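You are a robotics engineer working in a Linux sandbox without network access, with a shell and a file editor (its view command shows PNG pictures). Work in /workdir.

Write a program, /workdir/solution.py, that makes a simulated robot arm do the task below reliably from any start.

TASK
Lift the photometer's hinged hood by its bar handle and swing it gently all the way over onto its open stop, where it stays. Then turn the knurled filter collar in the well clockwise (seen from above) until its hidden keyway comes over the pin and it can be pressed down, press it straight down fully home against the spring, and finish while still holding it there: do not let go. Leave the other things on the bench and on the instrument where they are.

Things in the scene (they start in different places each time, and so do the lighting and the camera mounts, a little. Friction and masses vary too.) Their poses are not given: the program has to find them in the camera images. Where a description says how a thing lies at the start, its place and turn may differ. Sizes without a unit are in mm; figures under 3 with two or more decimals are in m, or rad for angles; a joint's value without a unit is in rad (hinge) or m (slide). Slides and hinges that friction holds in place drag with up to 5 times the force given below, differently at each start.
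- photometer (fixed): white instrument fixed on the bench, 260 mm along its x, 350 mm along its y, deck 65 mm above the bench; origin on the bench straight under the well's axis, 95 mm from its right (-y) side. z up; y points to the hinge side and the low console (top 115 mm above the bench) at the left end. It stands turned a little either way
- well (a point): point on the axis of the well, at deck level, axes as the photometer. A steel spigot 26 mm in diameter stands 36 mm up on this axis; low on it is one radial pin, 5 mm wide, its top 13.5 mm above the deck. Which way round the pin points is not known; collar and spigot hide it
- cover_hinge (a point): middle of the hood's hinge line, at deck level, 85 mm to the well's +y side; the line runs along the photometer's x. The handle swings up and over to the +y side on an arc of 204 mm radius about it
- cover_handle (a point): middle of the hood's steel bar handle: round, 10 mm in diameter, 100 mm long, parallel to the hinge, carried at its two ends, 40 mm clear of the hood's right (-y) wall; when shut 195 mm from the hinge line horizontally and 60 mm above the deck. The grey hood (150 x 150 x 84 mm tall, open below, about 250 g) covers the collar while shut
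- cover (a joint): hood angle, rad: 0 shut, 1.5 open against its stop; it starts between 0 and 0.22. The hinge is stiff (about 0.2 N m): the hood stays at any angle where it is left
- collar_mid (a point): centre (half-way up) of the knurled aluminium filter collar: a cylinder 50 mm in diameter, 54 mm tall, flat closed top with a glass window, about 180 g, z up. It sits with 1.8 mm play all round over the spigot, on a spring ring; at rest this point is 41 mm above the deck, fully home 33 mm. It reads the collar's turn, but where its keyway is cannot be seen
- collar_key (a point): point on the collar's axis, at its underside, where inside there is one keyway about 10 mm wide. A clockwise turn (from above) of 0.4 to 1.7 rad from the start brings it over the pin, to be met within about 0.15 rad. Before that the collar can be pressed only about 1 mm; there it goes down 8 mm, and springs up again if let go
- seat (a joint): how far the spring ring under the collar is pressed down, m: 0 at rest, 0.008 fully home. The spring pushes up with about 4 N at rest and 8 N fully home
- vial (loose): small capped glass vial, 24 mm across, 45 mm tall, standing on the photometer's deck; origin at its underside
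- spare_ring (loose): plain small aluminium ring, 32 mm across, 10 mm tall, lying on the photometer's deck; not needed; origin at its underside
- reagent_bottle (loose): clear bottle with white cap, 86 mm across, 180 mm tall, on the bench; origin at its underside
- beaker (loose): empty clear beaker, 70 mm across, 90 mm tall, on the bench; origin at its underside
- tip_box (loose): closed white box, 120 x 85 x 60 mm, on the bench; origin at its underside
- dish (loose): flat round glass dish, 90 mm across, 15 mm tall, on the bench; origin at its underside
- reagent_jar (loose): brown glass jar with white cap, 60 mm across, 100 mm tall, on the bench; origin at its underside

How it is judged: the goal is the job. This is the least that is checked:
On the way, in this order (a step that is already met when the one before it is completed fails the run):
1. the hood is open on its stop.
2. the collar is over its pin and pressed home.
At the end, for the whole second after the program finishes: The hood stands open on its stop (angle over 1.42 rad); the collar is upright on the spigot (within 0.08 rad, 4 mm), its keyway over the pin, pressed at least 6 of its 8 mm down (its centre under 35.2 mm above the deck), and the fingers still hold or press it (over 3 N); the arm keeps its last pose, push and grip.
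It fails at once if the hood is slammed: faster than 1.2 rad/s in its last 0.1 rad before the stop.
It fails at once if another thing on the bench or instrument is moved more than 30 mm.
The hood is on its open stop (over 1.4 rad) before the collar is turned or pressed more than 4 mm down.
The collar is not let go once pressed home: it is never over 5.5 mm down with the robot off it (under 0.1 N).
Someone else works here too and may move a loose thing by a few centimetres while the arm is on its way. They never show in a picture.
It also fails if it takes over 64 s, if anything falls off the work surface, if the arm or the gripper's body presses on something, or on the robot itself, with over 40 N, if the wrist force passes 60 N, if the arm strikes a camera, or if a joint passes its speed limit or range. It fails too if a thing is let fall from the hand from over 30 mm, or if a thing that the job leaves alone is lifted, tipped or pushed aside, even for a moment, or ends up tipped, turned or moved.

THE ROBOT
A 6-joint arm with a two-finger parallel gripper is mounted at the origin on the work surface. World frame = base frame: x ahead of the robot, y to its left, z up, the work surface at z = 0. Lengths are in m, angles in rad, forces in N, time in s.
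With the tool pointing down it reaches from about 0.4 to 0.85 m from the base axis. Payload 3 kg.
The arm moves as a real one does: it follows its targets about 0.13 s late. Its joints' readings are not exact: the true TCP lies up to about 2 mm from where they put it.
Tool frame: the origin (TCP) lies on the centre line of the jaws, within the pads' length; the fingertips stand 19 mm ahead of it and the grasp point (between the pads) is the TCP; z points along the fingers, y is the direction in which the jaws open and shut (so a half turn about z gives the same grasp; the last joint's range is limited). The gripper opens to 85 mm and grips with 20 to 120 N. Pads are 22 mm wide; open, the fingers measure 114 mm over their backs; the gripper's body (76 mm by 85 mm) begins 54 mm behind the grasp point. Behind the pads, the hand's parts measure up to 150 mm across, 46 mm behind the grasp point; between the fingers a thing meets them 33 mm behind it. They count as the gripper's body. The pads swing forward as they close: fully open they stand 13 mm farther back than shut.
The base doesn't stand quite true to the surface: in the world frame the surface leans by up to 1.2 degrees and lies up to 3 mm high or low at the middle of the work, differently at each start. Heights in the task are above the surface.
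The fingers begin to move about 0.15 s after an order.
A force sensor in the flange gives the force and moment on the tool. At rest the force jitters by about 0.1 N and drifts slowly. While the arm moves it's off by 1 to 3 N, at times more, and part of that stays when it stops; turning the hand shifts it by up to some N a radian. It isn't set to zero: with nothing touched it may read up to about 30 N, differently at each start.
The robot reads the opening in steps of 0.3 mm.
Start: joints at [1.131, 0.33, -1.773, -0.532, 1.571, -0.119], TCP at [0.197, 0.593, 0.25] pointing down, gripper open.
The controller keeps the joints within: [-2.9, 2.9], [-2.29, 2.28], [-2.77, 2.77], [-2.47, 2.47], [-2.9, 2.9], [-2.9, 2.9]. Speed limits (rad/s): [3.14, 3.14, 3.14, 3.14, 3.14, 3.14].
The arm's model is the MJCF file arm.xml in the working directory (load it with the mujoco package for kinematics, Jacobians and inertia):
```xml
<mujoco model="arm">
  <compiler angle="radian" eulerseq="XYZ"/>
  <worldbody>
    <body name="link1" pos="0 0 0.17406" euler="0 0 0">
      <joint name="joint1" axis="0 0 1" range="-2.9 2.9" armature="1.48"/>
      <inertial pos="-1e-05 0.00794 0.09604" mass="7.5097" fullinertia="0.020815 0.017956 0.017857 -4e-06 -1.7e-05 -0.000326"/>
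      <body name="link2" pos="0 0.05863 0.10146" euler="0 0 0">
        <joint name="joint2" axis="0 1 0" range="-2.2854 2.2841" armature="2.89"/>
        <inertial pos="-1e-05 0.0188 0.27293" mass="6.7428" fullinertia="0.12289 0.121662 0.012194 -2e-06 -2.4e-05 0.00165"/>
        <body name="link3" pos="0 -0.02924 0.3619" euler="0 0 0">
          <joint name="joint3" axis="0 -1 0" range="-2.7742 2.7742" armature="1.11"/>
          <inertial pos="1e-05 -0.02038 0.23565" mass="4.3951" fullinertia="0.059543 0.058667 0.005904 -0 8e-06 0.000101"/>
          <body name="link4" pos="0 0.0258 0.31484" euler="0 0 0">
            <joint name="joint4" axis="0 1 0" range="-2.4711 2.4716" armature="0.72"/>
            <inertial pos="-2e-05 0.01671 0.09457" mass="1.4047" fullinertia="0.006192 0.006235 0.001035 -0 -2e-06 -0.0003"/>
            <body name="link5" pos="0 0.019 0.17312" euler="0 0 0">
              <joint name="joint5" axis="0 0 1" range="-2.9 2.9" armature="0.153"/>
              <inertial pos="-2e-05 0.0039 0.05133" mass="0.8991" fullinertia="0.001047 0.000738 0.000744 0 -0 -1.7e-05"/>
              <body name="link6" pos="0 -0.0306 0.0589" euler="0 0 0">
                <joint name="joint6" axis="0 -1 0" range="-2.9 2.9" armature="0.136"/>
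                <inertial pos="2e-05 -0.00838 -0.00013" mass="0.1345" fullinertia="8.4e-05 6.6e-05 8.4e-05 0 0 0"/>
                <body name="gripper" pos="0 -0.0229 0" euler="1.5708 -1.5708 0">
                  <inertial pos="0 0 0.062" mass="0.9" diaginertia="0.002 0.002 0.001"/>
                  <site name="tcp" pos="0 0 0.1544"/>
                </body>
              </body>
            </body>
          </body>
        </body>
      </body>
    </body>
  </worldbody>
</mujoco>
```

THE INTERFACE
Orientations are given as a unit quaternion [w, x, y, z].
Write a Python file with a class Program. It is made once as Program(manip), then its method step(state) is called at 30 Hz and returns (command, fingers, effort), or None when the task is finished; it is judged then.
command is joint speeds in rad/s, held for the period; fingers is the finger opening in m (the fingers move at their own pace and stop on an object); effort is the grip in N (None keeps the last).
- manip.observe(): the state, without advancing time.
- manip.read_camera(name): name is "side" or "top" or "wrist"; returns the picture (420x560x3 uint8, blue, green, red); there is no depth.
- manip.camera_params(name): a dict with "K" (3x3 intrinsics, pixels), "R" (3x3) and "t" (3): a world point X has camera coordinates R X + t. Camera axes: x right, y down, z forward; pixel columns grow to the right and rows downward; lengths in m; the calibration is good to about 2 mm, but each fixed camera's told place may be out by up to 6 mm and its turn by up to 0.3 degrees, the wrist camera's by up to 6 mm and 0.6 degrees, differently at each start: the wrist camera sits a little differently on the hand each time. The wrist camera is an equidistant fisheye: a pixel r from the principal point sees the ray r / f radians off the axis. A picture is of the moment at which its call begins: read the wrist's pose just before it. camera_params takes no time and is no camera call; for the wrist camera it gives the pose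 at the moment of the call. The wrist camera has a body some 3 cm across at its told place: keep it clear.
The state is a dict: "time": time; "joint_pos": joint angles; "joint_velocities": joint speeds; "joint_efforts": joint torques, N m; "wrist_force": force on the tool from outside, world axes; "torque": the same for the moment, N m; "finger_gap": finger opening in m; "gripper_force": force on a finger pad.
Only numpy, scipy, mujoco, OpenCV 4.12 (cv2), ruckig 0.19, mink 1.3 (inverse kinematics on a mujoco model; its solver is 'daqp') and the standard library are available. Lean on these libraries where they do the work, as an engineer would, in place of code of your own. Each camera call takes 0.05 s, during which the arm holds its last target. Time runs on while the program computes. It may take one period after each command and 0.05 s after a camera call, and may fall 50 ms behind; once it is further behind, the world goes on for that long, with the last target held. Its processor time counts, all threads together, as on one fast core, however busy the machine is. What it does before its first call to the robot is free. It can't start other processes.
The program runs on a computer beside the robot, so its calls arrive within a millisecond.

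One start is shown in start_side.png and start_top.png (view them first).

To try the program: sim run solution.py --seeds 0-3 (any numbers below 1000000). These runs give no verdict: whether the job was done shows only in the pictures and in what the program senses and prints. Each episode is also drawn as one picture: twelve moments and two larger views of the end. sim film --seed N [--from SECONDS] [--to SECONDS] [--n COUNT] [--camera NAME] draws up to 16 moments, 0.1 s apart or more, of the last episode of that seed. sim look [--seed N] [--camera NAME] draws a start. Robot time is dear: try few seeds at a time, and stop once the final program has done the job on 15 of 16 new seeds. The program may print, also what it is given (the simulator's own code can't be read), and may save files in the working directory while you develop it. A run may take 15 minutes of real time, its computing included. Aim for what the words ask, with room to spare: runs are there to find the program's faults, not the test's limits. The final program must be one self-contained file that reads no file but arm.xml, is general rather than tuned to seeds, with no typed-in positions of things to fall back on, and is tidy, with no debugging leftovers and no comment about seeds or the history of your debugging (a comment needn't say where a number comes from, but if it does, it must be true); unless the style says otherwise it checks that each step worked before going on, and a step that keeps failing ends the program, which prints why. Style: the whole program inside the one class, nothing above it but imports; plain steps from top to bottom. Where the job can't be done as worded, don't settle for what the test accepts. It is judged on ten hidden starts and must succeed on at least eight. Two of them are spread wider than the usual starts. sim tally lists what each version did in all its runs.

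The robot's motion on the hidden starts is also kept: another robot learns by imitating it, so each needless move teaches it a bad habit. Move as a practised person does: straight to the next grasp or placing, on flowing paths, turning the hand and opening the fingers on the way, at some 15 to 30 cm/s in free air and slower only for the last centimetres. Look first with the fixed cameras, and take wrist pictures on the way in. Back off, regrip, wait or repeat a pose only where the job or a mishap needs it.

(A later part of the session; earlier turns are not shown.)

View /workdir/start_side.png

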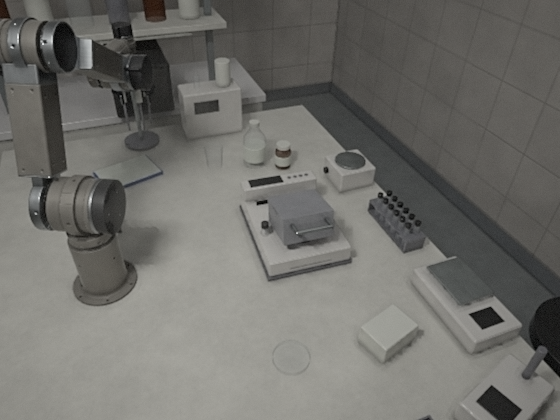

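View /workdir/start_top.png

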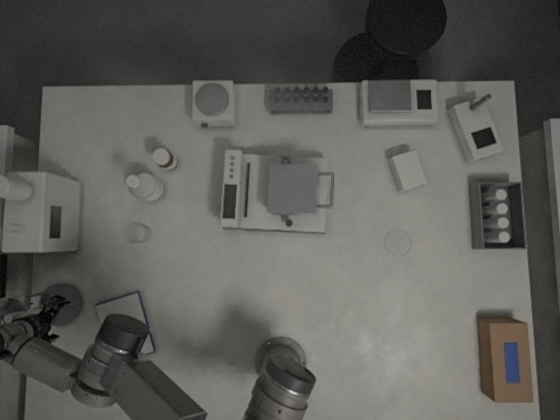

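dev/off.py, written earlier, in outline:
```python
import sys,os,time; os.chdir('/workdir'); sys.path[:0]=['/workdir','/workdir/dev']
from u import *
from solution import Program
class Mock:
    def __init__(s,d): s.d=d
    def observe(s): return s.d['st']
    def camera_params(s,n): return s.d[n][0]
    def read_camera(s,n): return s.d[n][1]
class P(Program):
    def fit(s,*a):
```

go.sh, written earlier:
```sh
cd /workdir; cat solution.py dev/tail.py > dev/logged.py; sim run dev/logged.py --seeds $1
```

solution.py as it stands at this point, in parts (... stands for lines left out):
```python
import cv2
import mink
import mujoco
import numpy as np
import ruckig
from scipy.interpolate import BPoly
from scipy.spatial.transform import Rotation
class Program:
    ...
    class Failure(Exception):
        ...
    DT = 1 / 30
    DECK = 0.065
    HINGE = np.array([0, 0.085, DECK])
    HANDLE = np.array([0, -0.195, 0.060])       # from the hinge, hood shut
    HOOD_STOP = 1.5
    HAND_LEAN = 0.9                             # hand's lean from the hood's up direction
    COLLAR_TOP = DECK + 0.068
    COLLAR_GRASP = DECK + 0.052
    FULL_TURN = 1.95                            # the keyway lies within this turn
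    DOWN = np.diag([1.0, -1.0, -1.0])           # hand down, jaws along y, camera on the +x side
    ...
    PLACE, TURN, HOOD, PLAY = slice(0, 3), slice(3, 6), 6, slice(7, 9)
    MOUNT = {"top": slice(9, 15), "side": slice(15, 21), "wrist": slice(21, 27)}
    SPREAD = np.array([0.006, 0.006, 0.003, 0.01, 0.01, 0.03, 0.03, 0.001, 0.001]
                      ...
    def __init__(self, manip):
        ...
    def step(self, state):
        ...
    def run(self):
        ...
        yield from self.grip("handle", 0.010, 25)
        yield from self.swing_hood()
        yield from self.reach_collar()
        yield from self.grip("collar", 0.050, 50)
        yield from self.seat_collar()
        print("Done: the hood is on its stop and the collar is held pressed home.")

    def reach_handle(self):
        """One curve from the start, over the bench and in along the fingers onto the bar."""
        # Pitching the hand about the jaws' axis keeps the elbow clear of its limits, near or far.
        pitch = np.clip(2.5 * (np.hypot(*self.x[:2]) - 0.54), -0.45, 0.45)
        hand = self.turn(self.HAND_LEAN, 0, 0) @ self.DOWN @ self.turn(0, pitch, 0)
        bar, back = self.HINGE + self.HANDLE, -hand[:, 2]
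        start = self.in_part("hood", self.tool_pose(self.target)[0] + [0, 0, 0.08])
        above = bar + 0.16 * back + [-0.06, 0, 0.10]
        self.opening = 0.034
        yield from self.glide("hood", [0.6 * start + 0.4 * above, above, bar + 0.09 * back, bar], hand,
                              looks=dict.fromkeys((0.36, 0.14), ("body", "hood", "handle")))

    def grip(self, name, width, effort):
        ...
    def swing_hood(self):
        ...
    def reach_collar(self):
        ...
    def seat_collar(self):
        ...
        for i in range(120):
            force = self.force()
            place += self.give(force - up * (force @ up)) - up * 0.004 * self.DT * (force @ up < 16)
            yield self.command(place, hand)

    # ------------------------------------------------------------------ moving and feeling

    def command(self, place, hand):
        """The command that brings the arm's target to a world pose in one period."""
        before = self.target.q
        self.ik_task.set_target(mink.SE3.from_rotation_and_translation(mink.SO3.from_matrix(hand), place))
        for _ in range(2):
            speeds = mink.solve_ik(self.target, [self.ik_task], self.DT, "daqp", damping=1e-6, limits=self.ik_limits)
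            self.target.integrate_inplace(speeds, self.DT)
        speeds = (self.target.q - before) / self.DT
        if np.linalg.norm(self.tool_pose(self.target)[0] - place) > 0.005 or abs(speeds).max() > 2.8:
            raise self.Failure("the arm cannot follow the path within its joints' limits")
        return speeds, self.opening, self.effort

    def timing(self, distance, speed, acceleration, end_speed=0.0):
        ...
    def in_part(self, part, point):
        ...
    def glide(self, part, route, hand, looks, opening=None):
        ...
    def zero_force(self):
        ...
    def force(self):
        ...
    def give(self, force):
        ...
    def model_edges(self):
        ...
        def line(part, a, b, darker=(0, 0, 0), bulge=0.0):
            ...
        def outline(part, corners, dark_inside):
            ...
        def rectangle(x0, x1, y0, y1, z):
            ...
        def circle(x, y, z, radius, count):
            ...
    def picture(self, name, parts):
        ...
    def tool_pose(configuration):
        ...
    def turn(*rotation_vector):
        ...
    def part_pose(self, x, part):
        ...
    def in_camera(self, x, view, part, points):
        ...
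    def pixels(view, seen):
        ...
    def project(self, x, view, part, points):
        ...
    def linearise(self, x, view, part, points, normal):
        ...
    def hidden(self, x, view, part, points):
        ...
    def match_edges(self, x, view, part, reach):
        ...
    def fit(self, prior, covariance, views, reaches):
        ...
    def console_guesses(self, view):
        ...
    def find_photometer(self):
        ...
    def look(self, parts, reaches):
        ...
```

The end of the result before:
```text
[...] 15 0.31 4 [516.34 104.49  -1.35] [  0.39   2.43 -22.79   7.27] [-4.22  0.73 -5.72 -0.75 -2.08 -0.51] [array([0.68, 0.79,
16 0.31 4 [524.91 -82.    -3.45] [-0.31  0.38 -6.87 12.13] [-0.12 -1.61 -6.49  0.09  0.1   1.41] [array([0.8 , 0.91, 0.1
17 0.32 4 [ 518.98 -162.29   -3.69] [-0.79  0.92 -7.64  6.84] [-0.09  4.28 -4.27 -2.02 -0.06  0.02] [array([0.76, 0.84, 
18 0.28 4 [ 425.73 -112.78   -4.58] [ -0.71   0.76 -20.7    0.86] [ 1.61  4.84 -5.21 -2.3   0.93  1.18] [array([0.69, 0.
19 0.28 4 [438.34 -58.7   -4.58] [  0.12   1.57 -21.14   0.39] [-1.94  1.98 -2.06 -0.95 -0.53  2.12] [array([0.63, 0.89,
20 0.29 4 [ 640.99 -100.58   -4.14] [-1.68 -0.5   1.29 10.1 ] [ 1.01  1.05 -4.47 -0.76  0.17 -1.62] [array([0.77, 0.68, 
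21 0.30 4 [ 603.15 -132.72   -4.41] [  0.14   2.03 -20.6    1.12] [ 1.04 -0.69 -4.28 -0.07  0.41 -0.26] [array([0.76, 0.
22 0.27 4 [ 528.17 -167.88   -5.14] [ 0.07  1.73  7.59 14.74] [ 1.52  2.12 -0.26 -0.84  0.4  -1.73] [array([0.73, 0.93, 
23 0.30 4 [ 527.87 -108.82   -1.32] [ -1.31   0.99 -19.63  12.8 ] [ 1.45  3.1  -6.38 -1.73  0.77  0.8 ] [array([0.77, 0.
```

```bash
cd /workdir; python - <<'E'
s=open('solution.py').read()
def rep(a,b):
    global s
    assert s.count(a)==1,a
    s=s.replace(a,b)
a=s.index('        # Pitching the hand about'); b=s.index('        bar, back = ')
s=s[:a]+'        hand = self.handle_grasp()\n'+s[b:]
rep('''    def reach_handle(self):''','''    def handle_grasp(self):
        """The hand's turn on the hood: pitched about the jaws' axis just enough to keep the
        elbow well bent at both ends of the swing, however near or far the photometer stands."""
        trial, opened = mink.Configuration(self.target.model), self.x.copy()
        opened[self.HOOD] = self.HOOD_STOP
        options = []
        for pitch in sorted(np.linspace(-0.45, 0.45, 7), key=abs):
            hand, strain = self.turn(self.HAND_LEAN, 0, 0) @ self.DOWN @ self.turn(0, pitch, 0), 0
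            for x in (self.x, opened):
                origin, axes = self.part_pose(x, "hood")
                trial.update(np.r_[0, self.target.q[1:]])
                miss = self.solve(trial, origin + axes @ (self.HINGE + self.HANDLE), axes @ hand, 8)
                strain = max(strain, abs(trial.q[2] + 1.7) + 100 * miss)
            options.append((strain, hand))
            if strain < 0.65:
                break
        return min(options, key=lambda option: option[0])[1]

    def reach_handle(self):''')
a=s.index('    def command('); b=s.index('            raise self.Failure("the arm cannot')
s=s[:a]+'''    def solve(self, configuration, place, hand, rounds):
        """Inverse kinematics: move a configuration to a world pose; returns the distance left."""
        self.ik_task.set_target(mink.SE3.from_rotation_and_translation(mink.SO3.from_matrix(hand), place))
        for _ in range(rounds):
            speeds = mink.solve_ik(configuration, [self.ik_task], self.DT, "daqp", 1e-4, limits=self.ik_limits)
            configuration.integrate_inplace(speeds, self.DT)
        return np.linalg.norm(self.tool_pose(configuration)[0] - place)

    def command(self, place, hand):
        """The command that brings the arm's target to a world pose in one period."""
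        before = self.target.q
        miss = self.solve(self.target, place, hand, 2)
        speeds = (self.target.q - before) / self.DT
        if miss > 0.005 or abs(speeds).max() > 2.8:
'''+s[b:]
open('solution.py','w').write(s)
E
python dev/dry.py | grep -v -e handle -e collar; sh dev/go.sh 5
```

```text
0.54 -0.04 0 0.1
  q [-0.68 -0.46 -2.29 -1.08  0.99 -0.88] [ 1.13  0.46 -1.64  0.24  2.2   0.39] v [1.01 0.79 0.6  1.13 0.91 0.67] q6 end 2.2886117714675898
0.39 -0.22 -0.35 0.22
  q [-1.14 -0.98 -2.51 -1.23  0.99 -1.01] [ 1.13  0.33 -1.77  0.5   2.06  0.29] v [1.5  1.   0.7  1.3  0.92 0.85] q6 end 2.1699362492985275
0.39 -0.22 0.35 0
  q [-0.76 -0.38 -2.51 -1.23  0.87 -1.29] [ 1.13  0.95 -0.6   1.02  1.78 -0.12] v [1.05 0.95 1.27 1.23 1.14 0.82] q6 end 1.4699362248860195
0.39 0.16 -0.35 0
  q [-0.55 -0.54 -2.59 -1.27  1.49 -0.72] [ 1.13  0.52 -1.    0.78  2.28  0.96] v [1.23 1.53 2.38 2.57 0.65 1.06] q6 end 2.6230796812159944
0.39 0.16 0.35 0.22
  q [-0.32 -0.43 -2.59 -1.27  1.03 -0.81] [ 1.13  0.33 -1.77  0.2   2.11  0.51] v [1.   0.97 0.83 1.57 0.87 0.84] q6 end 2.3623964718189217
0.54 -0.22 -0.35 0.22
  q [-0.92 -0.68 -2.36 -1.01  0.99 -0.79] [ 1.13  0.51 -1.63  0.17  2.15  0.44] v [1.12 0.79 0.63 1.09 0.91 0.62] q6 end 2.335540297359202
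0.54 -0.22 0.35 0
  q [-0.86 -0.51 -2.57 -2.    1.27 -1.32] [ 1.13  0.93 -0.75  0.72  2.18 -0.12] v [1.04 1.11 1.27 1.88 0.78 0.81] q6 end 1.6355403172642793
0.54 0.16 -0.35 0
  q [-0.48 -0.52 -2.54 -1.48  1.17 -0.31] [ 1.13  0.65 -0.89  0.5   2.47  0.91] v [1.13 1.58 1.98 1.9  0.89 0.54] q6 end 2.667884401750331
0.54 0.16 0.35 0.22
  q [-0.25 -0.18 -2.13 -1.04  0.99 -0.73] [ 1.13  0.48 -1.66  0.12  2.14  0.41] v [0.82 0.68 0.56 1.09 0.91 0.64] q6 end 2.305939918970074
0.69 -0.22 -0.35 0.22
  q [-0.75 -0.43 -2.27 -0.73  1.   -0.66] [ 1.13  0.77 -0.97  0.09  2.2   0.54] v [0.91 0.78 0.79 1.06 0.9  0.52] q6 end 2.4387249512816025
0.69 -0.22 0.35 0
Failure("the arm cannot follow the path within its joints' limits")
  q [-0.77 -0.36 -2.34 -0.57  1.57 -1.21] [ 1.13  1.07 -0.41  0.76  2.33 -0.12] v [0.93 1.54 2.56 1.06 0.37 0.58] q6 end 0.7045393181022976
0.69 0.16 -0.35 0
  q [-0.32 -0.19 -2.71 -2.34  0.84 -0.22] [ 1.13  1.22 -0.98 -0.08  2.34  0.8 ] v [0.94 1.37 1.06 1.57 1.13 0.68] q6 end 2.6950614554945638
0.69 0.16 0.35 0.22
  q [-0.2  -0.01 -1.95 -0.76  0.98 -0.68] [ 1.13  0.79 -1.05  0.24  2.15  0.37] v [0.7  0.76 0.81 0.83 0.92 0.51] q6 end 2.2729185686646156
seed 5: ran (18.96 s, 0.06 s of it while the program computed)
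  peaks (forces smoothed over 0.04 s; joint_speed as a share of its limit): {'wrist_N': 53.16, 'joint_speed': 0.6}
  printed:
    Done: the hood is on its stop and the collar is held pressed home.
    log run_1799217400.4
seed 5 drawn, picture: /workdir/pics/film_26_5.png
1 run
```

View /workdir/pics/film_26_5.png

```bash
cd /workdir; cat > dev/show.py <<'E'
from off import *
k=int(sys.argv[1]); pat=sys.argv[2].split(','); ev=int(sys.argv[3])
L,V=pickle.load(open(sorted(glob.glob('data/run_*'))[k],'rb'))
p=Program(None); np.set_printoptions(precision=1,formatter={'float':'{:6.1f}'.format})
for v in V: print('%.2f cpu %.3f'%(v['t'],v['cpu']),v['x'][:3]*1e3,v['x'][3:7]*100,v['x'][7:9]*1e3,v['x'][21:]*1e3,{a:round(float(b),2) for a,b in v['ag'].items()})
o,a=p.part_pose(L[-1]['x'],'body')
for i,l in enumerate(L):
    if i%ev==0 and any(x in l['ph'] for x in pat):
        P=(l['act'][0]-o)@a; T=(l['tgt'][0]-o)@a; h=P-p.HINGE; R=a.T@l['act'][1]
        print('%5.2f %-14s'%(l['st']['time'],l['ph'][:14]),P*1e3,(T-P)*1e3,'F',l['F']@a,'Mz %.2f'%l['st']['torque'][2],'th %.3f r %.1f'%(np.arctan2(h[2],-h[1])-.2985,np.hypot(*h[1:])*1e3),'yaw %.2f gap %.1f gf %.0f'%(np.arctan2(R[1,0],R[0,0]),l['st']['finger_gap']*1e3,l['st']['gripper_force']))
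E
python dev/show.py -1 grip,swing,seat 2
```

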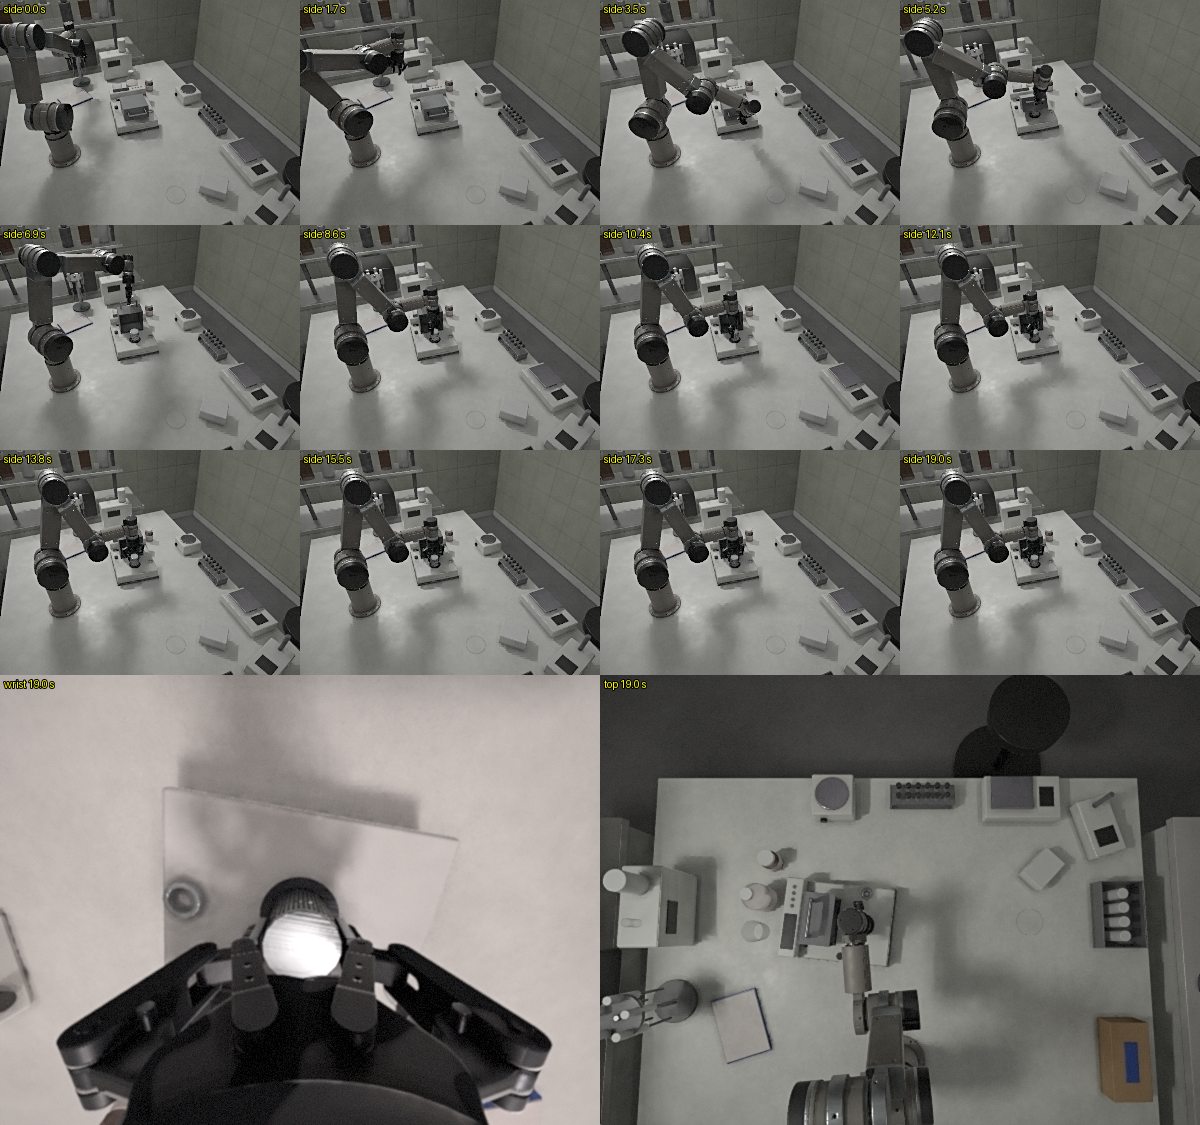

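```text
0.00 cpu 0.060 [ 447.7  120.9   -2.3] [   0.3    1.0  -10.7    8.2] [   0.0    0.0] [   0.0    0.0    0.0    0.0    0.0    0.0] {'hood': 0.91, 'body': 0.72}
0.00 cpu 0.056 [ 447.8  121.2   -2.4] [   0.5    1.0  -10.7    8.6] [   0.0    0.0] [   0.0    0.0    0.0    0.0    0.0    0.0] {'hood': 0.91, 'body': 0.75}
0.00 cpu 0.060 [ 447.9  121.6   -2.5] [   0.8    1.0  -10.7    9.0] [   0.0    0.0] [   0.0    0.0    0.0    0.0    0.0    0.0] {'hood': 0.91, 'body': 0.73}
0.00 cpu 0.008 [ 447.8  121.2   -2.4] [   0.5    1.0  -10.7    8.6] [   0.0    0.0] [   2.1   -3.9   -1.2    1.4    1.0    0.5] {'fingers': 1.0}
1.94 cpu 0.032 [ 444.4  118.0   -4.6] [   0.4    1.0  -10.7    8.7] [   0.0    0.0] [   2.5   -3.7   -0.8    2.0   -1.3    3.7] {'hood': 0.92, 'handle': 0.0, 'body': 0.83}
2.73 cpu 0.036 [ 446.7  117.3   -0.8] [   0.6    0.7  -10.6    9.9] [   0.0    0.0] [   3.3   -4.2   -0.6   -1.5   -7.4    5.1] {'hood': 0.79, 'handle': 0.5, 'body': 0.95}
8.07 cpu 0.027 [ 445.7  116.7   -0.6] [   0.8    0.8  -10.6  150.3] [  -1.7   -2.0] [   3.2   -3.9    0.1    1.1   -5.7    2.8] {'collar': 1.0, 'body': 0.91}
 3.84 grip           [   1.4 -103.9  145.5] [  -0.6    1.7   -1.6] F [  -0.5   -0.9    0.2] Mz 0.03 th 0.104 r 205.3 yaw 0.11 gap 34.1 gf 0
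 3.91 grip           [   1.3 -103.3  145.1] [  -0.5    1.2   -1.2] F [  -0.4   -0.3    0.4] Mz -0.02 th 0.104 r 204.7 yaw 0.11 gap 34.1 gf 0
 3.98 grip           [   1.3 -103.0  144.8] [  -0.4    0.9   -0.9] F [  -0.4   -0.4    0.9] Mz 0.03 th 0.103 r 204.2 yaw 0.11 gap 32.7 gf 0
 4.04 grip           [   1.2 -102.7  144.6] [  -0.3    0.6   -0.7] F [  -0.0   -0.5    1.3] Mz -0.00 th 0.102 r 203.9 yaw 0.11 gap 23.0 gf 0
 4.11 grip           [   1.2 -102.6  144.5] [  -0.4    0.4   -0.6] F [  -0.3   -0.3    1.0] Mz -0.01 th 0.102 r 203.7 yaw 0.11 gap 13.4 gf 0
 4.17 grip           [   1.3 -102.8  144.5] [  -0.5    0.5   -0.7] F [  -7.1  -18.4    5.0] Mz 1.30 th 0.102 r 203.9 yaw 0.11 gap 9.0 gf 32
 4.24 swing_hood     [   1.3 -102.8  144.5] [  -0.5    0.3   -0.7] F [  -6.9  -18.5    5.1] Mz 1.26 th 0.102 r 203.9 yaw 0.11 gap 9.0 gf 32
 4.31 swing_hood     [   1.3 -102.8  144.5] [  -0.7    0.0   -0.3] F [  -7.1  -18.6    5.1] Mz 1.27 th 0.102 r 203.9 yaw 0.11 gap 9.0 gf 32
 4.38 swing_hood     [   1.3 -102.8  144.5] [  -0.8    0.1    0.8] F [  -7.1  -18.6    5.0] Mz 1.27 th 0.102 r 203.9 yaw 0.11 gap 9.0 gf 32
 4.44 swing_hood     [   1.3 -102.8  144.5] [  -1.0    0.6    2.9] F [  -7.0  -18.6    5.1] Mz 1.27 th 0.102 r 203.9 yaw 0.11 gap 9.0 gf 32
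 4.51 swing_hood     [   1.3 -102.8  144.5] [  -1.0    1.8    6.4] F [  -4.0  -14.6    8.3] Mz 0.81 th 0.102 r 203.9 yaw 0.11 gap 9.0 gf 32
 4.58 swing_hood     [   1.1 -102.5  145.5] [  -0.7    3.5   10.1] F [   5.6  -11.3   -1.2] Mz -0.35 th 0.107 r 204.0 yaw 0.10 gap 9.0 gf 31
 4.64 swing_hood     [   1.0 -101.3  148.3] [  -0.6    5.2   13.3] F [   7.4   -8.5   -3.1] Mz -0.59 th 0.122 r 204.0 yaw 0.10 gap 9.0 gf 31
 4.71 swing_hood     [   1.0  -99.4  152.4] [  -0.4    7.2   16.3] F [   6.1   -8.1   -2.9] Mz -0.54 th 0.144 r 204.1 yaw 0.10 gap 9.0 gf 31
 4.78 swing_hood     [   1.0  -96.8  157.6] [  -0.3    9.5   19.2] F [   3.9   -9.7   -2.1] Mz -0.36 th 0.173 r 204.1 yaw 0.10 gap 9.0 gf 31
 4.84 swing_hood     [   1.0  -93.5  164.0] [  -0.2   12.1   21.7] F [   1.8   -9.9   -1.3] Mz -0.06 th 0.208 r 204.1 yaw 0.09 gap 9.0 gf 31
 4.91 swing_hood     [   0.9  -89.2  171.5] [  -0.2   14.6   23.5] F [   0.1  -11.0   -0.7] Mz 0.23 th 0.250 r 204.2 yaw 0.09 gap 9.0 gf 31
 4.97 swing_hood     [   0.9  -83.9  179.8] [  -0.3   16.8   24.2] F [  -3.2  -13.4    1.5] Mz 0.55 th 0.298 r 204.2 yaw 0.08 gap 9.0 gf 32
 5.04 swing_hood     [   0.6  -77.8  188.2] [   0.1   18.6   24.5] F [  11.8  -20.5    9.3] Mz -0.42 th 0.349 r 204.2 yaw 0.08 gap 9.0 gf 33
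 5.11 swing_hood     [   0.4  -71.0  196.7] [   0.7   20.1   24.3] F [  18.9  -21.3   12.8] Mz -0.89 th 0.403 r 204.2 yaw 0.07 gap 9.0 gf 33
 5.17 swing_hood     [   0.4  -63.6  205.2] [   1.1   21.4   23.7] F [  17.4  -21.6   14.5] Mz -0.61 th 0.458 r 204.2 yaw 0.06 gap 9.0 gf 33
 5.24 swing_hood     [   0.6  -55.6  213.2] [   0.9   22.7   23.1] F [  -0.6  -19.6   14.5] Mz 0.54 th 0.513 r 204.3 yaw 0.05 gap 9.0 gf 33
 5.31 swing_hood     [   0.7  -47.3  220.6] [   0.6   24.1   22.5] F [ -10.9  -21.9   17.7] Mz 1.22 th 0.568 r 204.3 yaw 0.04 gap 9.0 gf 33
 5.38 swing_hood     [   0.7  -38.2  227.9] [   0.3   25.0   21.5] F [ -15.5  -19.2   18.9] Mz 1.20 th 0.625 r 204.3 yaw 0.04 gap 9.0 gf 33
 5.44 swing_hood     [   0.6  -28.5  234.9] [   0.1   25.7   20.3] F [ -13.7  -17.0   16.6] Mz 0.95 th 0.683 r 204.3 yaw 0.03 gap 9.0 gf 33
 5.51 swing_hood     [   0.4  -18.1  241.6] [   0.2   26.2   18.5] F [  -3.1   -7.8    5.4] Mz 0.31 th 0.744 r 204.5 yaw 0.02 gap 9.0 gf 31
 5.58 swing_hood     [  -0.3   -6.1  248.6] [   1.3   25.5   15.1] F [  37.4   13.7  -35.2] Mz -0.96 th 0.812 r 205.0 yaw 0.01 gap 9.0 gf 28
 5.64 swing_hood     [  -0.5    4.9  253.8] [   2.2   26.1   12.7] F [  37.9   13.2  -39.3] Mz -0.63 th 0.871 r 205.1 yaw 0.00 gap 9.0 gf 27
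 5.71 swing_hood     [  -0.3   15.4  257.7] [   2.6   27.3   11.0] F [  24.9    6.0  -25.9] Mz -0.08 th 0.926 r 204.9 yaw -0.01 gap 9.0 gf 28
 5.78 swing_hood     [   0.0   26.4  261.2] [   2.4   27.9    9.4] F [   2.0    0.1   -6.8] Mz 0.10 th 0.982 r 204.7 yaw -0.01 gap 9.0 gf 30
 5.84 swing_hood     [   0.3   38.0  264.1] [   1.9   28.1    8.1] F [ -14.5   -4.2    8.0] Mz -0.12 th 1.040 r 204.6 yaw -0.02 gap 9.0 gf 31
 5.91 swing_hood     [   0.4   49.8  266.4] [   1.4   27.9    6.7] F [ -18.9   -4.1    9.5] Mz -0.36 th 1.099 r 204.5 yaw -0.03 gap 9.0 gf 31
 5.97 swing_hood     [   0.2   61.6  268.1] [   1.3   27.1    5.2] F [ -11.8   -2.9    3.4] Mz -0.31 th 1.158 r 204.5 yaw -0.04 gap 9.0 gf 31
 6.04 swing_hood     [   0.1   73.0  269.2] [   1.3   25.5    3.8] F [  -2.8   -2.7   -3.5] Mz -0.10 th 1.213 r 204.5 yaw -0.05 gap 9.0 gf 30
 6.11 swing_hood     [   0.1   83.7  269.5] [   1.3   23.2    2.7] F [  -0.6   -0.9   -7.7] Mz 0.16 th 1.266 r 204.5 yaw -0.06 gap 9.0 gf 30
 6.17 swing_hood     [   0.1   93.5  269.3] [   1.3   20.2    1.9] F [   2.2   -2.7   -8.2] Mz 0.31 th 1.314 r 204.4 yaw -0.06 gap 9.0 gf 30
 6.24 swing_hood     [   0.0  102.2  268.6] [   1.4   16.9    1.5] F [   2.2   -1.3   -9.4] Mz 0.39 th 1.357 r 204.4 yaw -0.07 gap 9.0 gf 30
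 6.31 swing_hood     [   0.0  109.6  267.8] [   1.4   13.3    1.5] F [   1.5   -2.0   -8.7] Mz 0.44 th 1.393 r 204.3 yaw -0.07 gap 9.0 gf 30
 6.38 swing_hood     [   0.1  115.6  266.9] [   1.4    9.9    1.8] F [   2.4   -2.0   -6.9] Mz 0.45 th 1.423 r 204.2 yaw -0.08 gap 9.0 gf 30
 6.44 swing_hood     [   0.1  120.1  266.2] [   1.5    6.8    2.1] F [   2.4   -1.0   -6.4] Mz 0.41 th 1.445 r 204.2 yaw -0.08 gap 9.0 gf 30
 6.51 swing_hood     [   0.1  123.2  265.6] [   1.5    4.5    2.4] F [   2.9   -1.9   -5.2] Mz 0.33 th 1.461 r 204.2 yaw -0.08 gap 9.0 gf 30
 6.58 swing_hood     [   0.1  125.3  265.1] [   1.5    3.2    2.6] F [   0.8   -2.4   -4.0] Mz 0.30 th 1.471 r 204.1 yaw -0.08 gap 9.0 gf 30
 9.03 grip           [   0.0   -2.1  118.4] [  -1.7    0.1   -1.4] F [  -0.4    0.2    0.0] Mz -0.17 th 0.252 r 102.2 yaw -0.54 gap 70.1 gf 0
 9.09 grip           [  -0.3   -2.1  118.1] [  -1.3    0.1   -1.1] F [  -0.0    0.5    0.2] Mz -0.20 th 0.249 r 102.0 yaw -0.54 gap 70.1 gf 0
 9.16 grip           [  -0.6   -2.1  117.9] [  -1.0    0.2   -0.9] F [   0.2    0.9    0.6] Mz -0.21 th 0.247 r 101.9 yaw -0.54 gap 70.1 gf 0
 9.22 grip           [  -0.8   -2.1  117.7] [  -0.8    0.2   -0.7] F [   0.5    0.8    0.1] Mz -0.23 th 0.246 r 101.8 yaw -0.54 gap 64.1 gf 0
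 9.29 grip           [  -0.9   -2.1  117.6] [  -0.7    0.2   -0.6] F [   0.5    0.4    0.5] Mz -0.22 th 0.245 r 101.7 yaw -0.54 gap 54.4 gf 0
 9.36 grip           [  -0.9   -2.0  117.7] [  -0.8    0.1   -0.7] F [   0.0    0.1    2.7] Mz -0.22 th 0.246 r 101.7 yaw -0.54 gap 48.8 gf 53
 9.43 grip           [  -0.9   -2.0  117.7] [  -0.8    0.1   -0.7] F [  -0.3    0.1    2.5] Mz -0.20 th 0.246 r 101.7 yaw -0.54 gap 48.8 gf 53
 9.49 seat_collar    [  -0.9   -2.0  117.7] [  -0.8    0.1   -0.9] F [  -0.2    0.0    2.7] Mz -0.22 th 0.246 r 101.7 yaw -0.54 gap 48.8 gf 53
 9.56 seat_collar    [  -0.8   -2.0  117.8] [  -0.8    0.0   -1.0] F [  -0.3   -0.0    2.4] Mz -0.21 th 0.247 r 101.7 yaw -0.54 gap 48.8 gf 53
 9.62 seat_collar    [  -1.0   -2.0  117.7] [  -0.7    0.1   -1.1] F [   1.1    0.5    2.7] Mz -0.24 th 0.246 r 101.8 yaw -0.54 gap 48.8 gf 53
 9.69 seat_collar    [  -1.0   -2.1  117.5] [  -0.6    0.1   -1.0] F [  -1.2    0.3    8.5] Mz -0.23 th 0.244 r 101.7 yaw -0.54 gap 48.8 gf 54
 9.76 seat_collar    [  -0.9   -2.0  117.5] [  -0.7    0.1   -1.1] F [  -1.6    0.2   10.6] Mz -0.23 th 0.244 r 101.6 yaw -0.54 gap 48.8 gf 54
 9.82 seat_collar    [  -0.9   -2.0  117.4] [  -0.8    0.1   -1.2] F [  -1.9    0.3   11.4] Mz -0.22 th 0.244 r 101.6 yaw -0.54 gap 48.8 gf 54
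 9.89 seat_collar    [  -0.8   -2.0  117.4] [  -1.0    0.1   -1.2] F [  -2.2    0.2   12.5] Mz -0.22 th 0.243 r 101.6 yaw -0.54 gap 48.8 gf 54
 9.96 seat_collar    [  -0.7   -2.0  117.4] [  -1.1    0.1   -1.2] F [  -2.0    0.1   12.6] Mz -0.22 th 0.243 r 101.5 yaw -0.54 gap 48.8 gf 54
10.03 seat_collar    [  -0.6   -2.0  117.4] [  -1.2    0.1   -1.2] F [  -2.1   -0.1   12.6] Mz -0.23 th 0.243 r 101.5 yaw -0.54 gap 48.8 gf 54
10.09 seat_collar    [  -0.6   -2.0  117.4] [  -1.3    0.0   -1.3] F [  -1.6    0.2   11.9] Mz -0.23 th 0.244 r 101.5 yaw -0.54 gap 48.8 gf 54
10.16 seat_collar    [  -0.6   -2.0  117.3] [  -1.3    0.0   -1.4] F [  -1.7   -0.1   11.8] Mz -0.23 th 0.243 r 101.5 yaw -0.54 gap 48.8 gf 54
10.22 seat_collar    [  -0.6   -1.9  117.3] [  -1.4    0.0   -1.5] F [  -1.7   -0.0   11.9] Mz -0.23 th 0.243 r 101.5 yaw -0.54 gap 48.8 gf 54
10.29 seat_collar    [  -0.5   -1.9  117.3] [  -1.5    0.0   -1.6] F [  -2.2   -0.2   12.5] Mz -0.25 th 0.243 r 101.5 yaw -0.54 gap 48.8 gf 54
10.36 seat_collar    [  -0.4   -1.9  117.3] [  -1.6   -0.0   -1.5] F [  -1.6    0.0   12.3] Mz -0.23 th 0.243 r 101.4 yaw -0.54 gap 48.8 gf 54
10.43 seat_collar    [  -0.5   -1.9  117.2] [  -1.5    0.0   -1.4] F [   0.7    1.9   12.7] Mz -0.23 th 0.243 r 101.4 yaw -0.54 gap 48.8 gf 54
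10.49 seat_collar    [  -0.6   -1.9  117.3] [  -1.4    0.0   -1.5] F [   1.3    1.8   12.2] Mz -0.23 th 0.243 r 101.4 yaw -0.54 gap 48.8 gf 54
10.56 seat_collar    [  -0.6   -1.9  117.2] [  -1.3    0.1   -1.4] F [   1.6    1.7   12.2] Mz -0.22 th 0.242 r 101.4 yaw -0.54 gap 48.8 gf 54
10.62 seat_collar    [  -0.6   -1.9  117.3] [  -1.3    0.1   -1.5] F [   1.6    2.0   12.0] Mz -0.21 th 0.243 r 101.4 yaw -0.54 gap 48.8 gf 54
10.69 seat_collar    [  -0.6   -1.9  117.3] [  -1.3    0.2   -1.6] F [   1.6    1.9   12.1] Mz -0.23 th 0.243 r 101.4 yaw -0.54 gap 48.8 gf 54
10.76 seat_collar    [  -0.6   -1.9  117.2] [  -1.2    0.1   -1.6] F [   1.8    0.3   11.9] Mz -0.23 th 0.243 r 101.4 yaw -0.54 gap 48.8 gf 54
10.82 seat_collar    [  -0.7   -1.7  117.2] [  -1.1   -0.1   -1.8] F [   1.1   -1.3   11.9] Mz -0.25 th 0.244 r 101.2 yaw -0.54 gap 48.8 gf 54
10.89 seat_collar    [  -0.7   -1.6  117.1] [  -1.1   -0.2   -1.6] F [  -1.2   -2.2   17.3] Mz -0.25 th 0.243 r 101.1 yaw -0.54 gap 48.8 gf 55
10.96 seat_collar    [  -0.6   -1.5  117.1] [  -1.3   -0.3   -1.6] F [  -2.1   -1.9   18.4] Mz -0.24 th 0.243 r 101.0 yaw -0.54 gap 48.8 gf 55
11.03 seat_collar    [  -0.6   -1.5  117.1] [  -1.3   -0.4   -1.6] F [  -2.5   -1.9   18.5] Mz -0.23 th 0.244 r 101.0 yaw -0.54 gap 48.8 gf 55
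11.09 seat_collar    [  -0.6   -1.5  117.1] [  -1.4   -0.4   -1.6] F [  -2.5   -2.1   18.1] Mz -0.25 th 0.244 r 101.0 yaw -0.54 gap 48.8 gf 55
11.16 seat_collar    [  -0.6   -1.5  117.1] [  -1.4   -0.5   -1.7] F [  -2.5   -2.1   17.8] Mz -0.25 th 0.244 r 101.0 yaw -0.54 gap 48.8 gf 55
11.22 seat_collar    [  -0.6   -1.5  117.1] [  -1.5   -0.5   -1.6] F [  -2.4   -2.3   17.5] Mz -0.23 th 0.244 r 101.0 yaw -0.54 gap 48.8 gf 55
11.29 seat_collar    [  -0.6   -1.5  117.1] [  -1.6   -0.6   -1.7] F [  -2.6   -2.4   17.5] Mz -0.24 th 0.244 r 101.0 yaw -0.54 gap 48.8 gf 55
11.36 seat_collar    [  -0.5   -1.5  117.1] [  -1.6   -0.6   -1.7] F [  -1.4   -1.3   15.9] Mz -0.23 th 0.244 r 101.0 yaw -0.54 gap 48.8 gf 55
11.43 seat_collar    [  -0.6   -1.5  117.1] [  -1.6   -0.6   -1.7] F [  -1.5   -1.4   16.0] Mz -0.22 th 0.244 r 101.0 yaw -0.54 gap 48.8 gf 55
11.49 seat_collar    [  -0.5   -1.5  117.1] [  -1.7   -0.6   -1.6] F [  -1.7   -1.4   15.7] Mz -0.22 th 0.244 r 101.0 yaw -0.54 gap 48.8 gf 55
11.56 seat_collar    [  -0.5   -1.5  117.1] [  -1.7   -0.7   -1.5] F [  -0.2    0.9   14.9] Mz -0.19 th 0.244 r 101.0 yaw -0.54 gap 48.8 gf 54
11.62 seat_collar    [  -0.5   -1.4  117.2] [  -1.7   -0.7   -1.5] F [   1.0    1.9   14.8] Mz -0.15 th 0.245 r 100.9 yaw -0.56 gap 48.8 gf 54
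11.69 seat_collar    [  -0.5   -1.4  117.2] [  -1.7   -0.7   -1.5] F [   0.2    1.6   15.2] Mz -0.17 th 0.245 r 100.9 yaw -0.58 gap 48.8 gf 54
11.76 seat_collar    [  -0.6   -1.3  117.2] [  -1.7   -0.7   -1.4] F [  -1.0    0.9   13.8] Mz -0.12 th 0.245 r 100.9 yaw -0.61 gap 48.8 gf 54
11.82 seat_collar    [  -0.6   -1.4  117.2] [  -1.7   -0.7   -1.4] F [  -0.6    1.1   14.7] Mz -0.16 th 0.245 r 100.9 yaw -0.63 gap 48.8 gf 54
11.89 seat_collar    [  -0.6   -1.3  117.2] [  -1.7   -0.7   -1.3] F [   0.4    1.0   14.7] Mz -0.18 th 0.245 r 100.9 yaw -0.66 gap 48.8 gf 54
11.96 seat_collar    [  -0.6   -1.4  117.2] [  -1.7   -0.6   -1.3] F [   0.2    1.9   14.6] Mz -0.20 th 0.245 r 100.9 yaw -0.69 gap 48.8 gf 54
12.03 seat_collar    [  -0.5   -1.3  117.2] [  -1.7   -0.6   -1.2] F [   0.5    1.7   15.1] Mz -0.23 th 0.245 r 100.9 yaw -0.71 gap 48.8 gf 54
12.09 seat_collar    [  -0.5   -1.3  117.2] [  -1.7   -0.5   -1.2] F [   0.9    2.0   14.3] Mz -0.22 th 0.245 r 100.9 yaw -0.74 gap 48.8 gf 54
12.16 seat_collar    [  -0.5   -1.3  117.2] [  -1.6   -0.5   -1.1] F [   0.3    1.3   14.6] Mz -0.21 th 0.245 r 100.9 yaw -0.77 gap 48.8 gf 54
12.22 seat_collar    [  -0.6   -1.3  117.2] [  -1.6   -0.5   -1.1] F [   1.2    2.4   14.8] Mz -0.24 th 0.245 r 100.9 yaw -0.79 gap 48.8 gf 54
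12.29 seat_collar    [  -0.6   -1.3  117.2] [  -1.6   -0.5   -1.0] F [  -0.3    1.4   14.5] Mz -0.24 th 0.245 r 100.9 yaw -0.82 gap 48.8 gf 54
12.36 seat_collar    [  -0.6   -1.4  117.2] [  -1.6   -0.4   -1.0] F [   0.1    2.1   14.1] Mz -0.22 th 0.245 r 100.9 yaw -0.85 gap 48.8 gf 54
12.43 seat_collar    [  -0.5   -1.4  117.2] [  -1.6   -0.4   -0.9] F [   0.8    1.5   14.1] Mz -0.27 th 0.245 r 100.9 yaw -0.87 gap 48.8 gf 54
12.49 seat_collar    [  -0.5   -1.3  117.2] [  -1.6   -0.3   -0.9] F [   0.3    2.2   14.3] Mz -0.25 th 0.245 r 100.9 yaw -0.90 gap 48.8 gf 54
12.56 seat_collar    [  -0.5   -1.3  117.2] [  -1.6   -0.3   -0.9] F [  -0.5    1.4   13.8] Mz -0.25 th 0.245 r 100.9 yaw -0.93 gap 48.8 gf 54
12.62 seat_collar    [  -0.6   -1.3  117.2] [  -1.6   -0.3   -0.8] F [   0.4    1.0   14.8] Mz -0.27 th 0.245 r 100.9 yaw -0.95 gap 48.8 gf 54
12.69 seat_collar    [  -0.5   -1.4  117.2] [  -1.6   -0.2   -0.8] F [   0.4    1.5   14.0] Mz -0.30 th 0.245 r 100.9 yaw -0.98 gap 48.8 gf 54
12.76 seat_collar    [  -0.6   -1.4  117.2] [  -1.5   -0.2   -0.7] F [   0.2    2.2   14.1] Mz -0.26 th 0.245 r 100.9 yaw -1.01 gap 48.8 gf 54
12.82 seat_collar    [  -0.6   -1.3  117.2] [  -1.5   -0.2   -0.7] F [   0.1    1.8   14.2] Mz -0.28 th 0.245 r 100.9 yaw -1.03 gap 48.8 gf 54
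12.89 seat_collar    [  -0.6   -1.4  117.2] [  -1.5   -0.1   -0.6] F [   0.7    1.7   13.7] Mz -0.31 th 0.245 r 100.9 yaw -1.06 gap 48.8 gf 54
12.96 seat_collar    [  -0.5   -1.3  117.2] [  -1.5   -0.1   -0.6] F [   1.0    1.0   13.7] Mz -0.33 th 0.245 r 100.9 yaw -1.09 gap 48.8 gf 54
13.03 seat_collar    [  -0.6   -1.3  117.1] [  -1.5   -0.1   -0.5] F [  -0.2    1.8   13.2] Mz -0.30 th 0.245 r 100.9 yaw -1.11 gap 48.8 gf 54
13.09 seat_collar    [  -0.5   -1.3  117.2] [  -1.5   -0.0   -0.6] F [   0.3    2.1   12.6] Mz -0.31 th 0.245 r 100.9 yaw -1.14 gap 48.8 gf 54
13.16 seat_collar    [  -0.5   -1.3  117.2] [  -1.5   -0.0   -0.6] F [  -0.1    1.6   11.1] Mz -0.34 th 0.245 r 100.9 yaw -1.17 gap 48.8 gf 54
13.22 seat_collar    [  -0.7   -1.1  117.1] [  -1.4   -0.2   -0.5] F [   1.4    0.7   10.6] Mz -0.37 th 0.246 r 100.7 yaw -1.19 gap 48.8 gf 54
13.29 seat_collar    [  -0.7   -0.9  117.2] [  -1.3   -0.4   -0.6] F [   1.0    1.2   10.6] Mz -0.37 th 0.247 r 100.5 yaw -1.22 gap 48.8 gf 54
13.36 seat_collar    [  -0.8   -0.8  117.2] [  -1.2   -0.5   -0.6] F [   1.1    1.4   10.2] Mz -0.37 th 0.248 r 100.4 yaw -1.25 gap 48.8 gf 54
13.43 seat_collar    [  -0.8   -0.8  117.1] [  -1.2   -0.5   -0.6] F [   0.7    0.4    9.8] Mz -0.37 th 0.247 r 100.4 yaw -1.27 gap 48.8 gf 54
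13.49 seat_collar    [  -0.8   -0.8  117.1] [  -1.1   -0.5   -0.7] F [   0.6    0.8    8.8] Mz -0.35 th 0.248 r 100.4 yaw -1.30 gap 48.8 gf 54
13.56 seat_collar    [  -0.8   -0.7  117.1] [  -1.1   -0.5   -0.8] F [   0.1    0.8    8.3] Mz -0.36 th 0.248 r 100.3 yaw -1.33 gap 48.8 gf 54
13.62 seat_collar    [  -0.9   -0.7  117.1] [  -1.1   -0.5   -0.9] F [   0.6    0.5    6.1] Mz -0.39 th 0.247 r 100.3 yaw -1.35 gap 48.8 gf 54
13.69 seat_collar    [  -0.8   -0.8  117.1] [  -1.1   -0.5   -1.1] F [   0.1   -0.3    4.0] Mz -0.39 th 0.248 r 100.4 yaw -1.38 gap 48.8 gf 53
13.76 seat_collar    [  -0.9   -0.7  117.1] [  -1.1   -0.5   -1.4] F [   0.9   -0.2    3.1] Mz -0.42 th 0.247 r 100.3 yaw -1.40 gap 48.8 gf 53
13.82 seat_collar    [  -0.9   -0.7  117.1] [  -1.1   -0.5   -1.6] F [   0.7    0.6    2.2] Mz -0.41 th 0.247 r 100.3 yaw -1.41 gap 48.8 gf 53
13.89 seat_collar    [  -0.9   -0.7  117.1] [  -1.0   -0.5   -1.9] F [   0.6    0.2    2.6] Mz -0.42 th 0.247 r 100.3 yaw -1.41 gap 48.8 gf 53
13.96 seat_collar    [  -0.9   -0.8  117.1] [  -1.0   -0.4   -2.1] F [   0.7    0.2    2.8] Mz -0.41 th 0.247 r 100.3 yaw -1.42 gap 48.8 gf 53
14.03 seat_collar    [  -1.0   -0.8  116.6] [  -0.8   -0.4   -1.9] F [   1.5    0.0    2.7] Mz -0.47 th 0.243 r 100.1 yaw -1.42 gap 48.8 gf 53
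14.09 seat_collar    [  -1.3   -0.8  115.9] [  -0.6   -0.4   -1.6] F [   1.0   -0.2    3.0] Mz -0.45 th 0.237 r 99.8 yaw -1.42 gap 48.8 gf 53
14.16 seat_collar    [  -1.4   -0.9  115.4] [  -0.4   -0.4   -1.3] F [   0.9    0.3    3.0] Mz -0.42 th 0.232 r 99.5 yaw -1.42 gap 48.8 gf 53
14.22 seat_collar    [  -1.8   -0.9  114.7] [   0.0   -0.2   -0.8] F [   3.8    1.8    3.1] Mz -0.44 th 0.226 r 99.3 yaw -1.42 gap 48.8 gf 53
14.29 seat_collar    [  -1.9   -1.0  114.3] [   0.4   -0.1   -0.7] F [  14.2    2.7    5.3] Mz -0.43 th 0.222 r 99.1 yaw -1.42 gap 48.8 gf 54
14.36 seat_collar    [  -1.9   -1.0  114.0] [   0.5   -0.1   -0.7] F [   9.6    2.0    5.3] Mz -0.45 th 0.219 r 99.0 yaw -1.42 gap 48.8 gf 54
14.43 seat_collar    [  -1.8   -1.0  113.7] [   0.7   -0.0   -0.6] F [  10.0    2.0    5.5] Mz -0.43 th 0.216 r 98.8 yaw -1.42 gap 48.8 gf 54
14.49 seat_collar    [  -1.9   -1.0  113.3] [   0.9   -0.0   -0.5] F [  10.0    2.1    5.7] Mz -0.43 th 0.213 r 98.6 yaw -1.42 gap 48.8 gf 54
14.56 seat_collar    [  -1.9   -1.0  112.9] [   1.1    0.0   -0.4] F [  10.2    2.0    6.2] Mz -0.40 th 0.209 r 98.4 yaw -1.42 gap 48.8 gf 54
14.62 seat_collar    [  -1.9   -1.0  112.5] [   1.3    0.1   -0.2] F [  10.9    2.6    6.1] Mz -0.42 th 0.206 r 98.3 yaw -1.42 gap 48.8 gf 54
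14.69 seat_collar    [  -1.8   -1.0  112.2] [   1.5    0.1   -0.2] F [  11.4    2.0    6.4] Mz -0.42 th 0.203 r 98.1 yaw -1.42 gap 48.8 gf 54
14.76 seat_collar    [  -1.9   -1.0  111.7] [   1.8    0.2   -0.0] F [  11.8    1.9    7.3] Mz -0.43 th 0.199 r 97.9 yaw -1.42 gap 48.8 gf 54
14.82 seat_collar    [  -1.8   -1.0  111.4] [   2.0    0.2    0.1] F [  12.1    2.1    7.7] Mz -0.41 th 0.196 r 97.7 yaw -1.42 gap 48.8 gf 54
14.89 seat_collar    [  -1.8   -1.0  111.0] [   2.2    0.3    0.2] F [  12.9    2.4    8.3] Mz -0.41 th 0.192 r 97.5 yaw -1.42 gap 48.8 gf 54
14.96 seat_collar    [  -1.8   -1.0  110.6] [   2.5    0.3    0.3] F [  13.5    3.0    8.8] Mz -0.39 th 0.189 r 97.4 yaw -1.42 gap 48.8 gf 54
15.03 seat_collar    [  -1.8   -1.1  110.2] [   2.8    0.4    0.5] F [  14.4    3.3    9.2] Mz -0.40 th 0.185 r 97.2 yaw -1.42 gap 48.8 gf 54
15.09 seat_collar    [  -1.7   -1.0  110.0] [   2.8    0.4    0.7] F [   4.1    1.5   23.0] Mz -0.40 th 0.183 r 97.1 yaw -1.42 gap 48.8 gf 55
15.16 seat_collar    [  -1.7   -1.0  109.8] [   2.7    0.4    0.8] F [  -3.3    0.1   32.8] Mz -0.38 th 0.182 r 97.0 yaw -1.42 gap 48.8 gf 56
15.22 seat_collar    [  -1.6   -1.0  109.8] [   2.5    0.4    0.8] F [  -6.1   -0.5   36.8] Mz -0.38 th 0.182 r 97.0 yaw -1.42 gap 48.8 gf 56
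15.29 seat_collar    [  -1.6   -1.0  109.8] [   2.4    0.4    0.8] F [  -7.1   -0.6   37.0] Mz -0.38 th 0.182 r 97.0 yaw -1.42 gap 48.8 gf 56
15.36 seat_collar    [  -1.6   -1.0  109.8] [   2.3    0.4    0.8] F [  -7.2   -0.6   36.2] Mz -0.39 th 0.182 r 97.0 yaw -1.42 gap 48.8 gf 56
15.43 seat_collar    [  -1.6   -1.0  109.8] [   2.1    0.4    0.8] F [  -7.3   -0.6   35.5] Mz -0.39 th 0.182 r 97.0 yaw -1.42 gap 48.8 gf 56
15.49 seat_collar    [  -1.6   -1.0  109.8] [   2.0    0.3    0.8] F [  -7.9   -0.6   34.9] Mz -0.38 th 0.182 r 97.0 yaw -1.42 gap 48.8 gf 56
15.56 seat_collar    [  -1.6   -1.0  109.8] [   1.8    0.3    0.8] F [  -7.0   -0.4   32.8] Mz -0.39 th 0.182 r 97.0 yaw -1.42 gap 48.8 gf 56
15.62 seat_collar    [  -1.5   -1.0  109.9] [   1.6    0.3    0.8] F [  -7.4   -0.7   32.3] Mz -0.39 th 0.183 r 97.0 yaw -1.42 gap 48.8 gf 56
15.69 seat_collar    [  -1.6   -1.0  109.9] [   1.5    0.3    0.8] F [  -6.4   -0.4   30.6] Mz -0.39 th 0.182 r 97.0 yaw -1.42 gap 48.8 gf 56
15.76 seat_collar    [  -1.5   -1.0  109.9] [   1.4    0.3    0.8] F [  -7.0   -0.5   29.7] Mz -0.39 th 0.183 r 97.0 yaw -1.42 gap 48.8 gf 56
15.82 seat_collar    [  -1.5   -1.0  109.9] [   1.2    0.3    0.8] F [  -6.1   -0.5   28.3] Mz -0.39 th 0.183 r 97.0 yaw -1.42 gap 48.8 gf 56
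15.89 seat_collar    [  -1.5   -1.0  109.9] [   1.1    0.3    0.7] F [  -6.5   -0.6   27.6] Mz -0.36 th 0.183 r 97.0 yaw -1.42 gap 48.8 gf 56
15.96 seat_collar    [  -1.5   -1.0  109.9] [   1.0    0.3    0.7] F [  -5.9   -0.3   26.2] Mz -0.38 th 0.183 r 97.0 yaw -1.42 gap 48.8 gf 55
16.02 seat_collar    [  -1.5   -1.0  109.9] [   0.8    0.3    0.7] F [  -5.5   -0.5   25.2] Mz -0.40 th 0.183 r 97.0 yaw -1.42 gap 48.8 gf 55
16.09 seat_collar    [  -1.5   -1.0  109.9] [   0.7    0.3    0.7] F [  -5.5   -0.2   24.3] Mz -0.39 th 0.183 r 97.0 yaw -1.42 gap 48.8 gf 55
16.16 seat_collar    [  -1.5   -1.0  110.0] [   0.6    0.3    0.7] F [  -4.8   -0.3   23.0] Mz -0.38 th 0.183 r 97.0 yaw -1.42 gap 48.8 gf 55
16.23 seat_collar    [  -1.5   -1.0  109.9] [   0.5    0.2    0.7] F [  -5.2   -0.4   22.3] Mz -0.38 th 0.183 r 97.0 yaw -1.42 gap 48.8 gf 55
16.29 seat_collar    [  -1.5   -1.0  110.0] [   0.4    0.3    0.7] F [  -4.5   -0.1   21.0] Mz -0.37 th 0.183 r 97.1 yaw -1.42 gap 48.8 gf 55
16.36 seat_collar    [  -1.4   -1.0  110.0] [   0.3    0.2    0.6] F [  -4.9   -0.2   20.6] Mz -0.40 th 0.184 r 97.0 yaw -1.42 gap 48.8 gf 55
16.43 seat_collar    [  -1.4   -1.0  110.0] [   0.2    0.2    0.7] F [  -4.3   -0.3   19.4] Mz -0.38 th 0.184 r 97.0 yaw -1.42 gap 48.8 gf 55
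16.49 seat_collar    [  -1.4   -1.0  110.0] [   0.1    0.2    0.6] F [  -4.6   -0.1   19.0] Mz -0.41 th 0.184 r 97.0 yaw -1.42 gap 48.8 gf 55
16.56 seat_collar    [  -1.4   -1.0  110.0] [   0.0    0.2    0.6] F [  -3.9   -0.2   17.9] Mz -0.40 th 0.184 r 97.0 yaw -1.42 gap 48.8 gf 55
16.62 seat_collar    [  -1.5   -1.0  110.0] [  -0.0    0.2    0.7] F [  -4.2   -0.1   17.8] Mz -0.42 th 0.184 r 97.0 yaw -1.42 gap 48.8 gf 55
16.69 seat_collar    [  -1.4   -1.0  110.0] [  -0.1    0.2    0.6] F [  -3.8    0.2   16.6] Mz -0.40 th 0.184 r 97.0 yaw -1.42 gap 48.8 gf 55
16.76 seat_collar    [  -1.4   -1.0  110.0] [  -0.2    0.2    0.6] F [  -2.1    0.1   18.0] Mz -0.41 th 0.184 r 97.0 yaw -1.42 gap 48.8 gf 55
16.82 seat_collar    [  -1.5   -1.0  110.0] [  -0.1    0.2    0.5] F [   0.8    0.6   16.0] Mz -0.38 th 0.184 r 97.1 yaw -1.42 gap 48.8 gf 54
16.89 seat_collar    [  -1.6   -1.0  110.0] [  -0.0    0.3    0.4] F [   1.1    0.7   15.5] Mz -0.36 th 0.184 r 97.1 yaw -1.42 gap 48.8 gf 54
16.96 seat_collar    [  -1.5   -1.0  110.1] [  -0.0    0.2    0.0] F [   1.4    0.8   14.4] Mz -0.38 th 0.184 r 97.1 yaw -1.42 gap 48.8 gf 54
17.02 seat_collar    [  -1.6   -1.0  110.0] [   0.0    0.3   -0.2] F [   1.0    0.6   12.7] Mz -0.37 th 0.184 r 97.1 yaw -1.42 gap 48.8 gf 54
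17.09 seat_collar    [  -1.6   -1.0  110.1] [   0.1    0.4   -0.5] F [   0.9    0.7   10.2] Mz -0.40 th 0.184 r 97.1 yaw -1.42 gap 48.8 gf 54
17.16 seat_collar    [  -1.6   -1.0  110.0] [   0.0    0.3   -0.6] F [  -3.2   -0.2   17.2] Mz -0.39 th 0.184 r 97.1 yaw -1.42 gap 48.8 gf 54
17.23 seat_collar    [  -1.4   -1.0  110.0] [  -0.2    0.3   -0.5] F [  -4.3   -0.1   20.2] Mz -0.38 th 0.183 r 97.0 yaw -1.42 gap 48.8 gf 55
17.29 seat_collar    [  -1.3   -0.9  110.0] [  -0.5    0.2   -0.5] F [  -4.4   -0.2   20.8] Mz -0.39 th 0.184 r 97.0 yaw -1.42 gap 48.8 gf 55
17.36 seat_collar    [  -1.2   -0.9  110.0] [  -0.6    0.2   -0.5] F [  -4.5   -0.1   20.4] Mz -0.39 th 0.184 r 97.0 yaw -1.42 gap 48.8 gf 55
17.43 seat_collar    [  -1.2   -1.0  110.0] [  -0.7    0.3   -0.6] F [  -4.4   -0.2   19.1] Mz -0.38 th 0.184 r 97.0 yaw -1.42 gap 48.8 gf 55
17.49 seat_collar    [  -1.2   -0.9  110.0] [  -0.7    0.2   -0.5] F [  -2.5    0.2   20.0] Mz -0.41 th 0.184 r 97.0 yaw -1.42 gap 48.8 gf 55
17.56 seat_collar    [  -1.3   -1.0  110.0] [  -0.6    0.3   -0.6] F [   1.1    0.8   17.4] Mz -0.40 th 0.184 r 97.0 yaw -1.42 gap 48.8 gf 55
17.62 seat_collar    [  -1.3   -1.0  110.0] [  -0.6    0.3   -0.6] F [   1.9    0.9   16.7] Mz -0.39 th 0.184 r 97.0 yaw -1.42 gap 48.8 gf 55
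```

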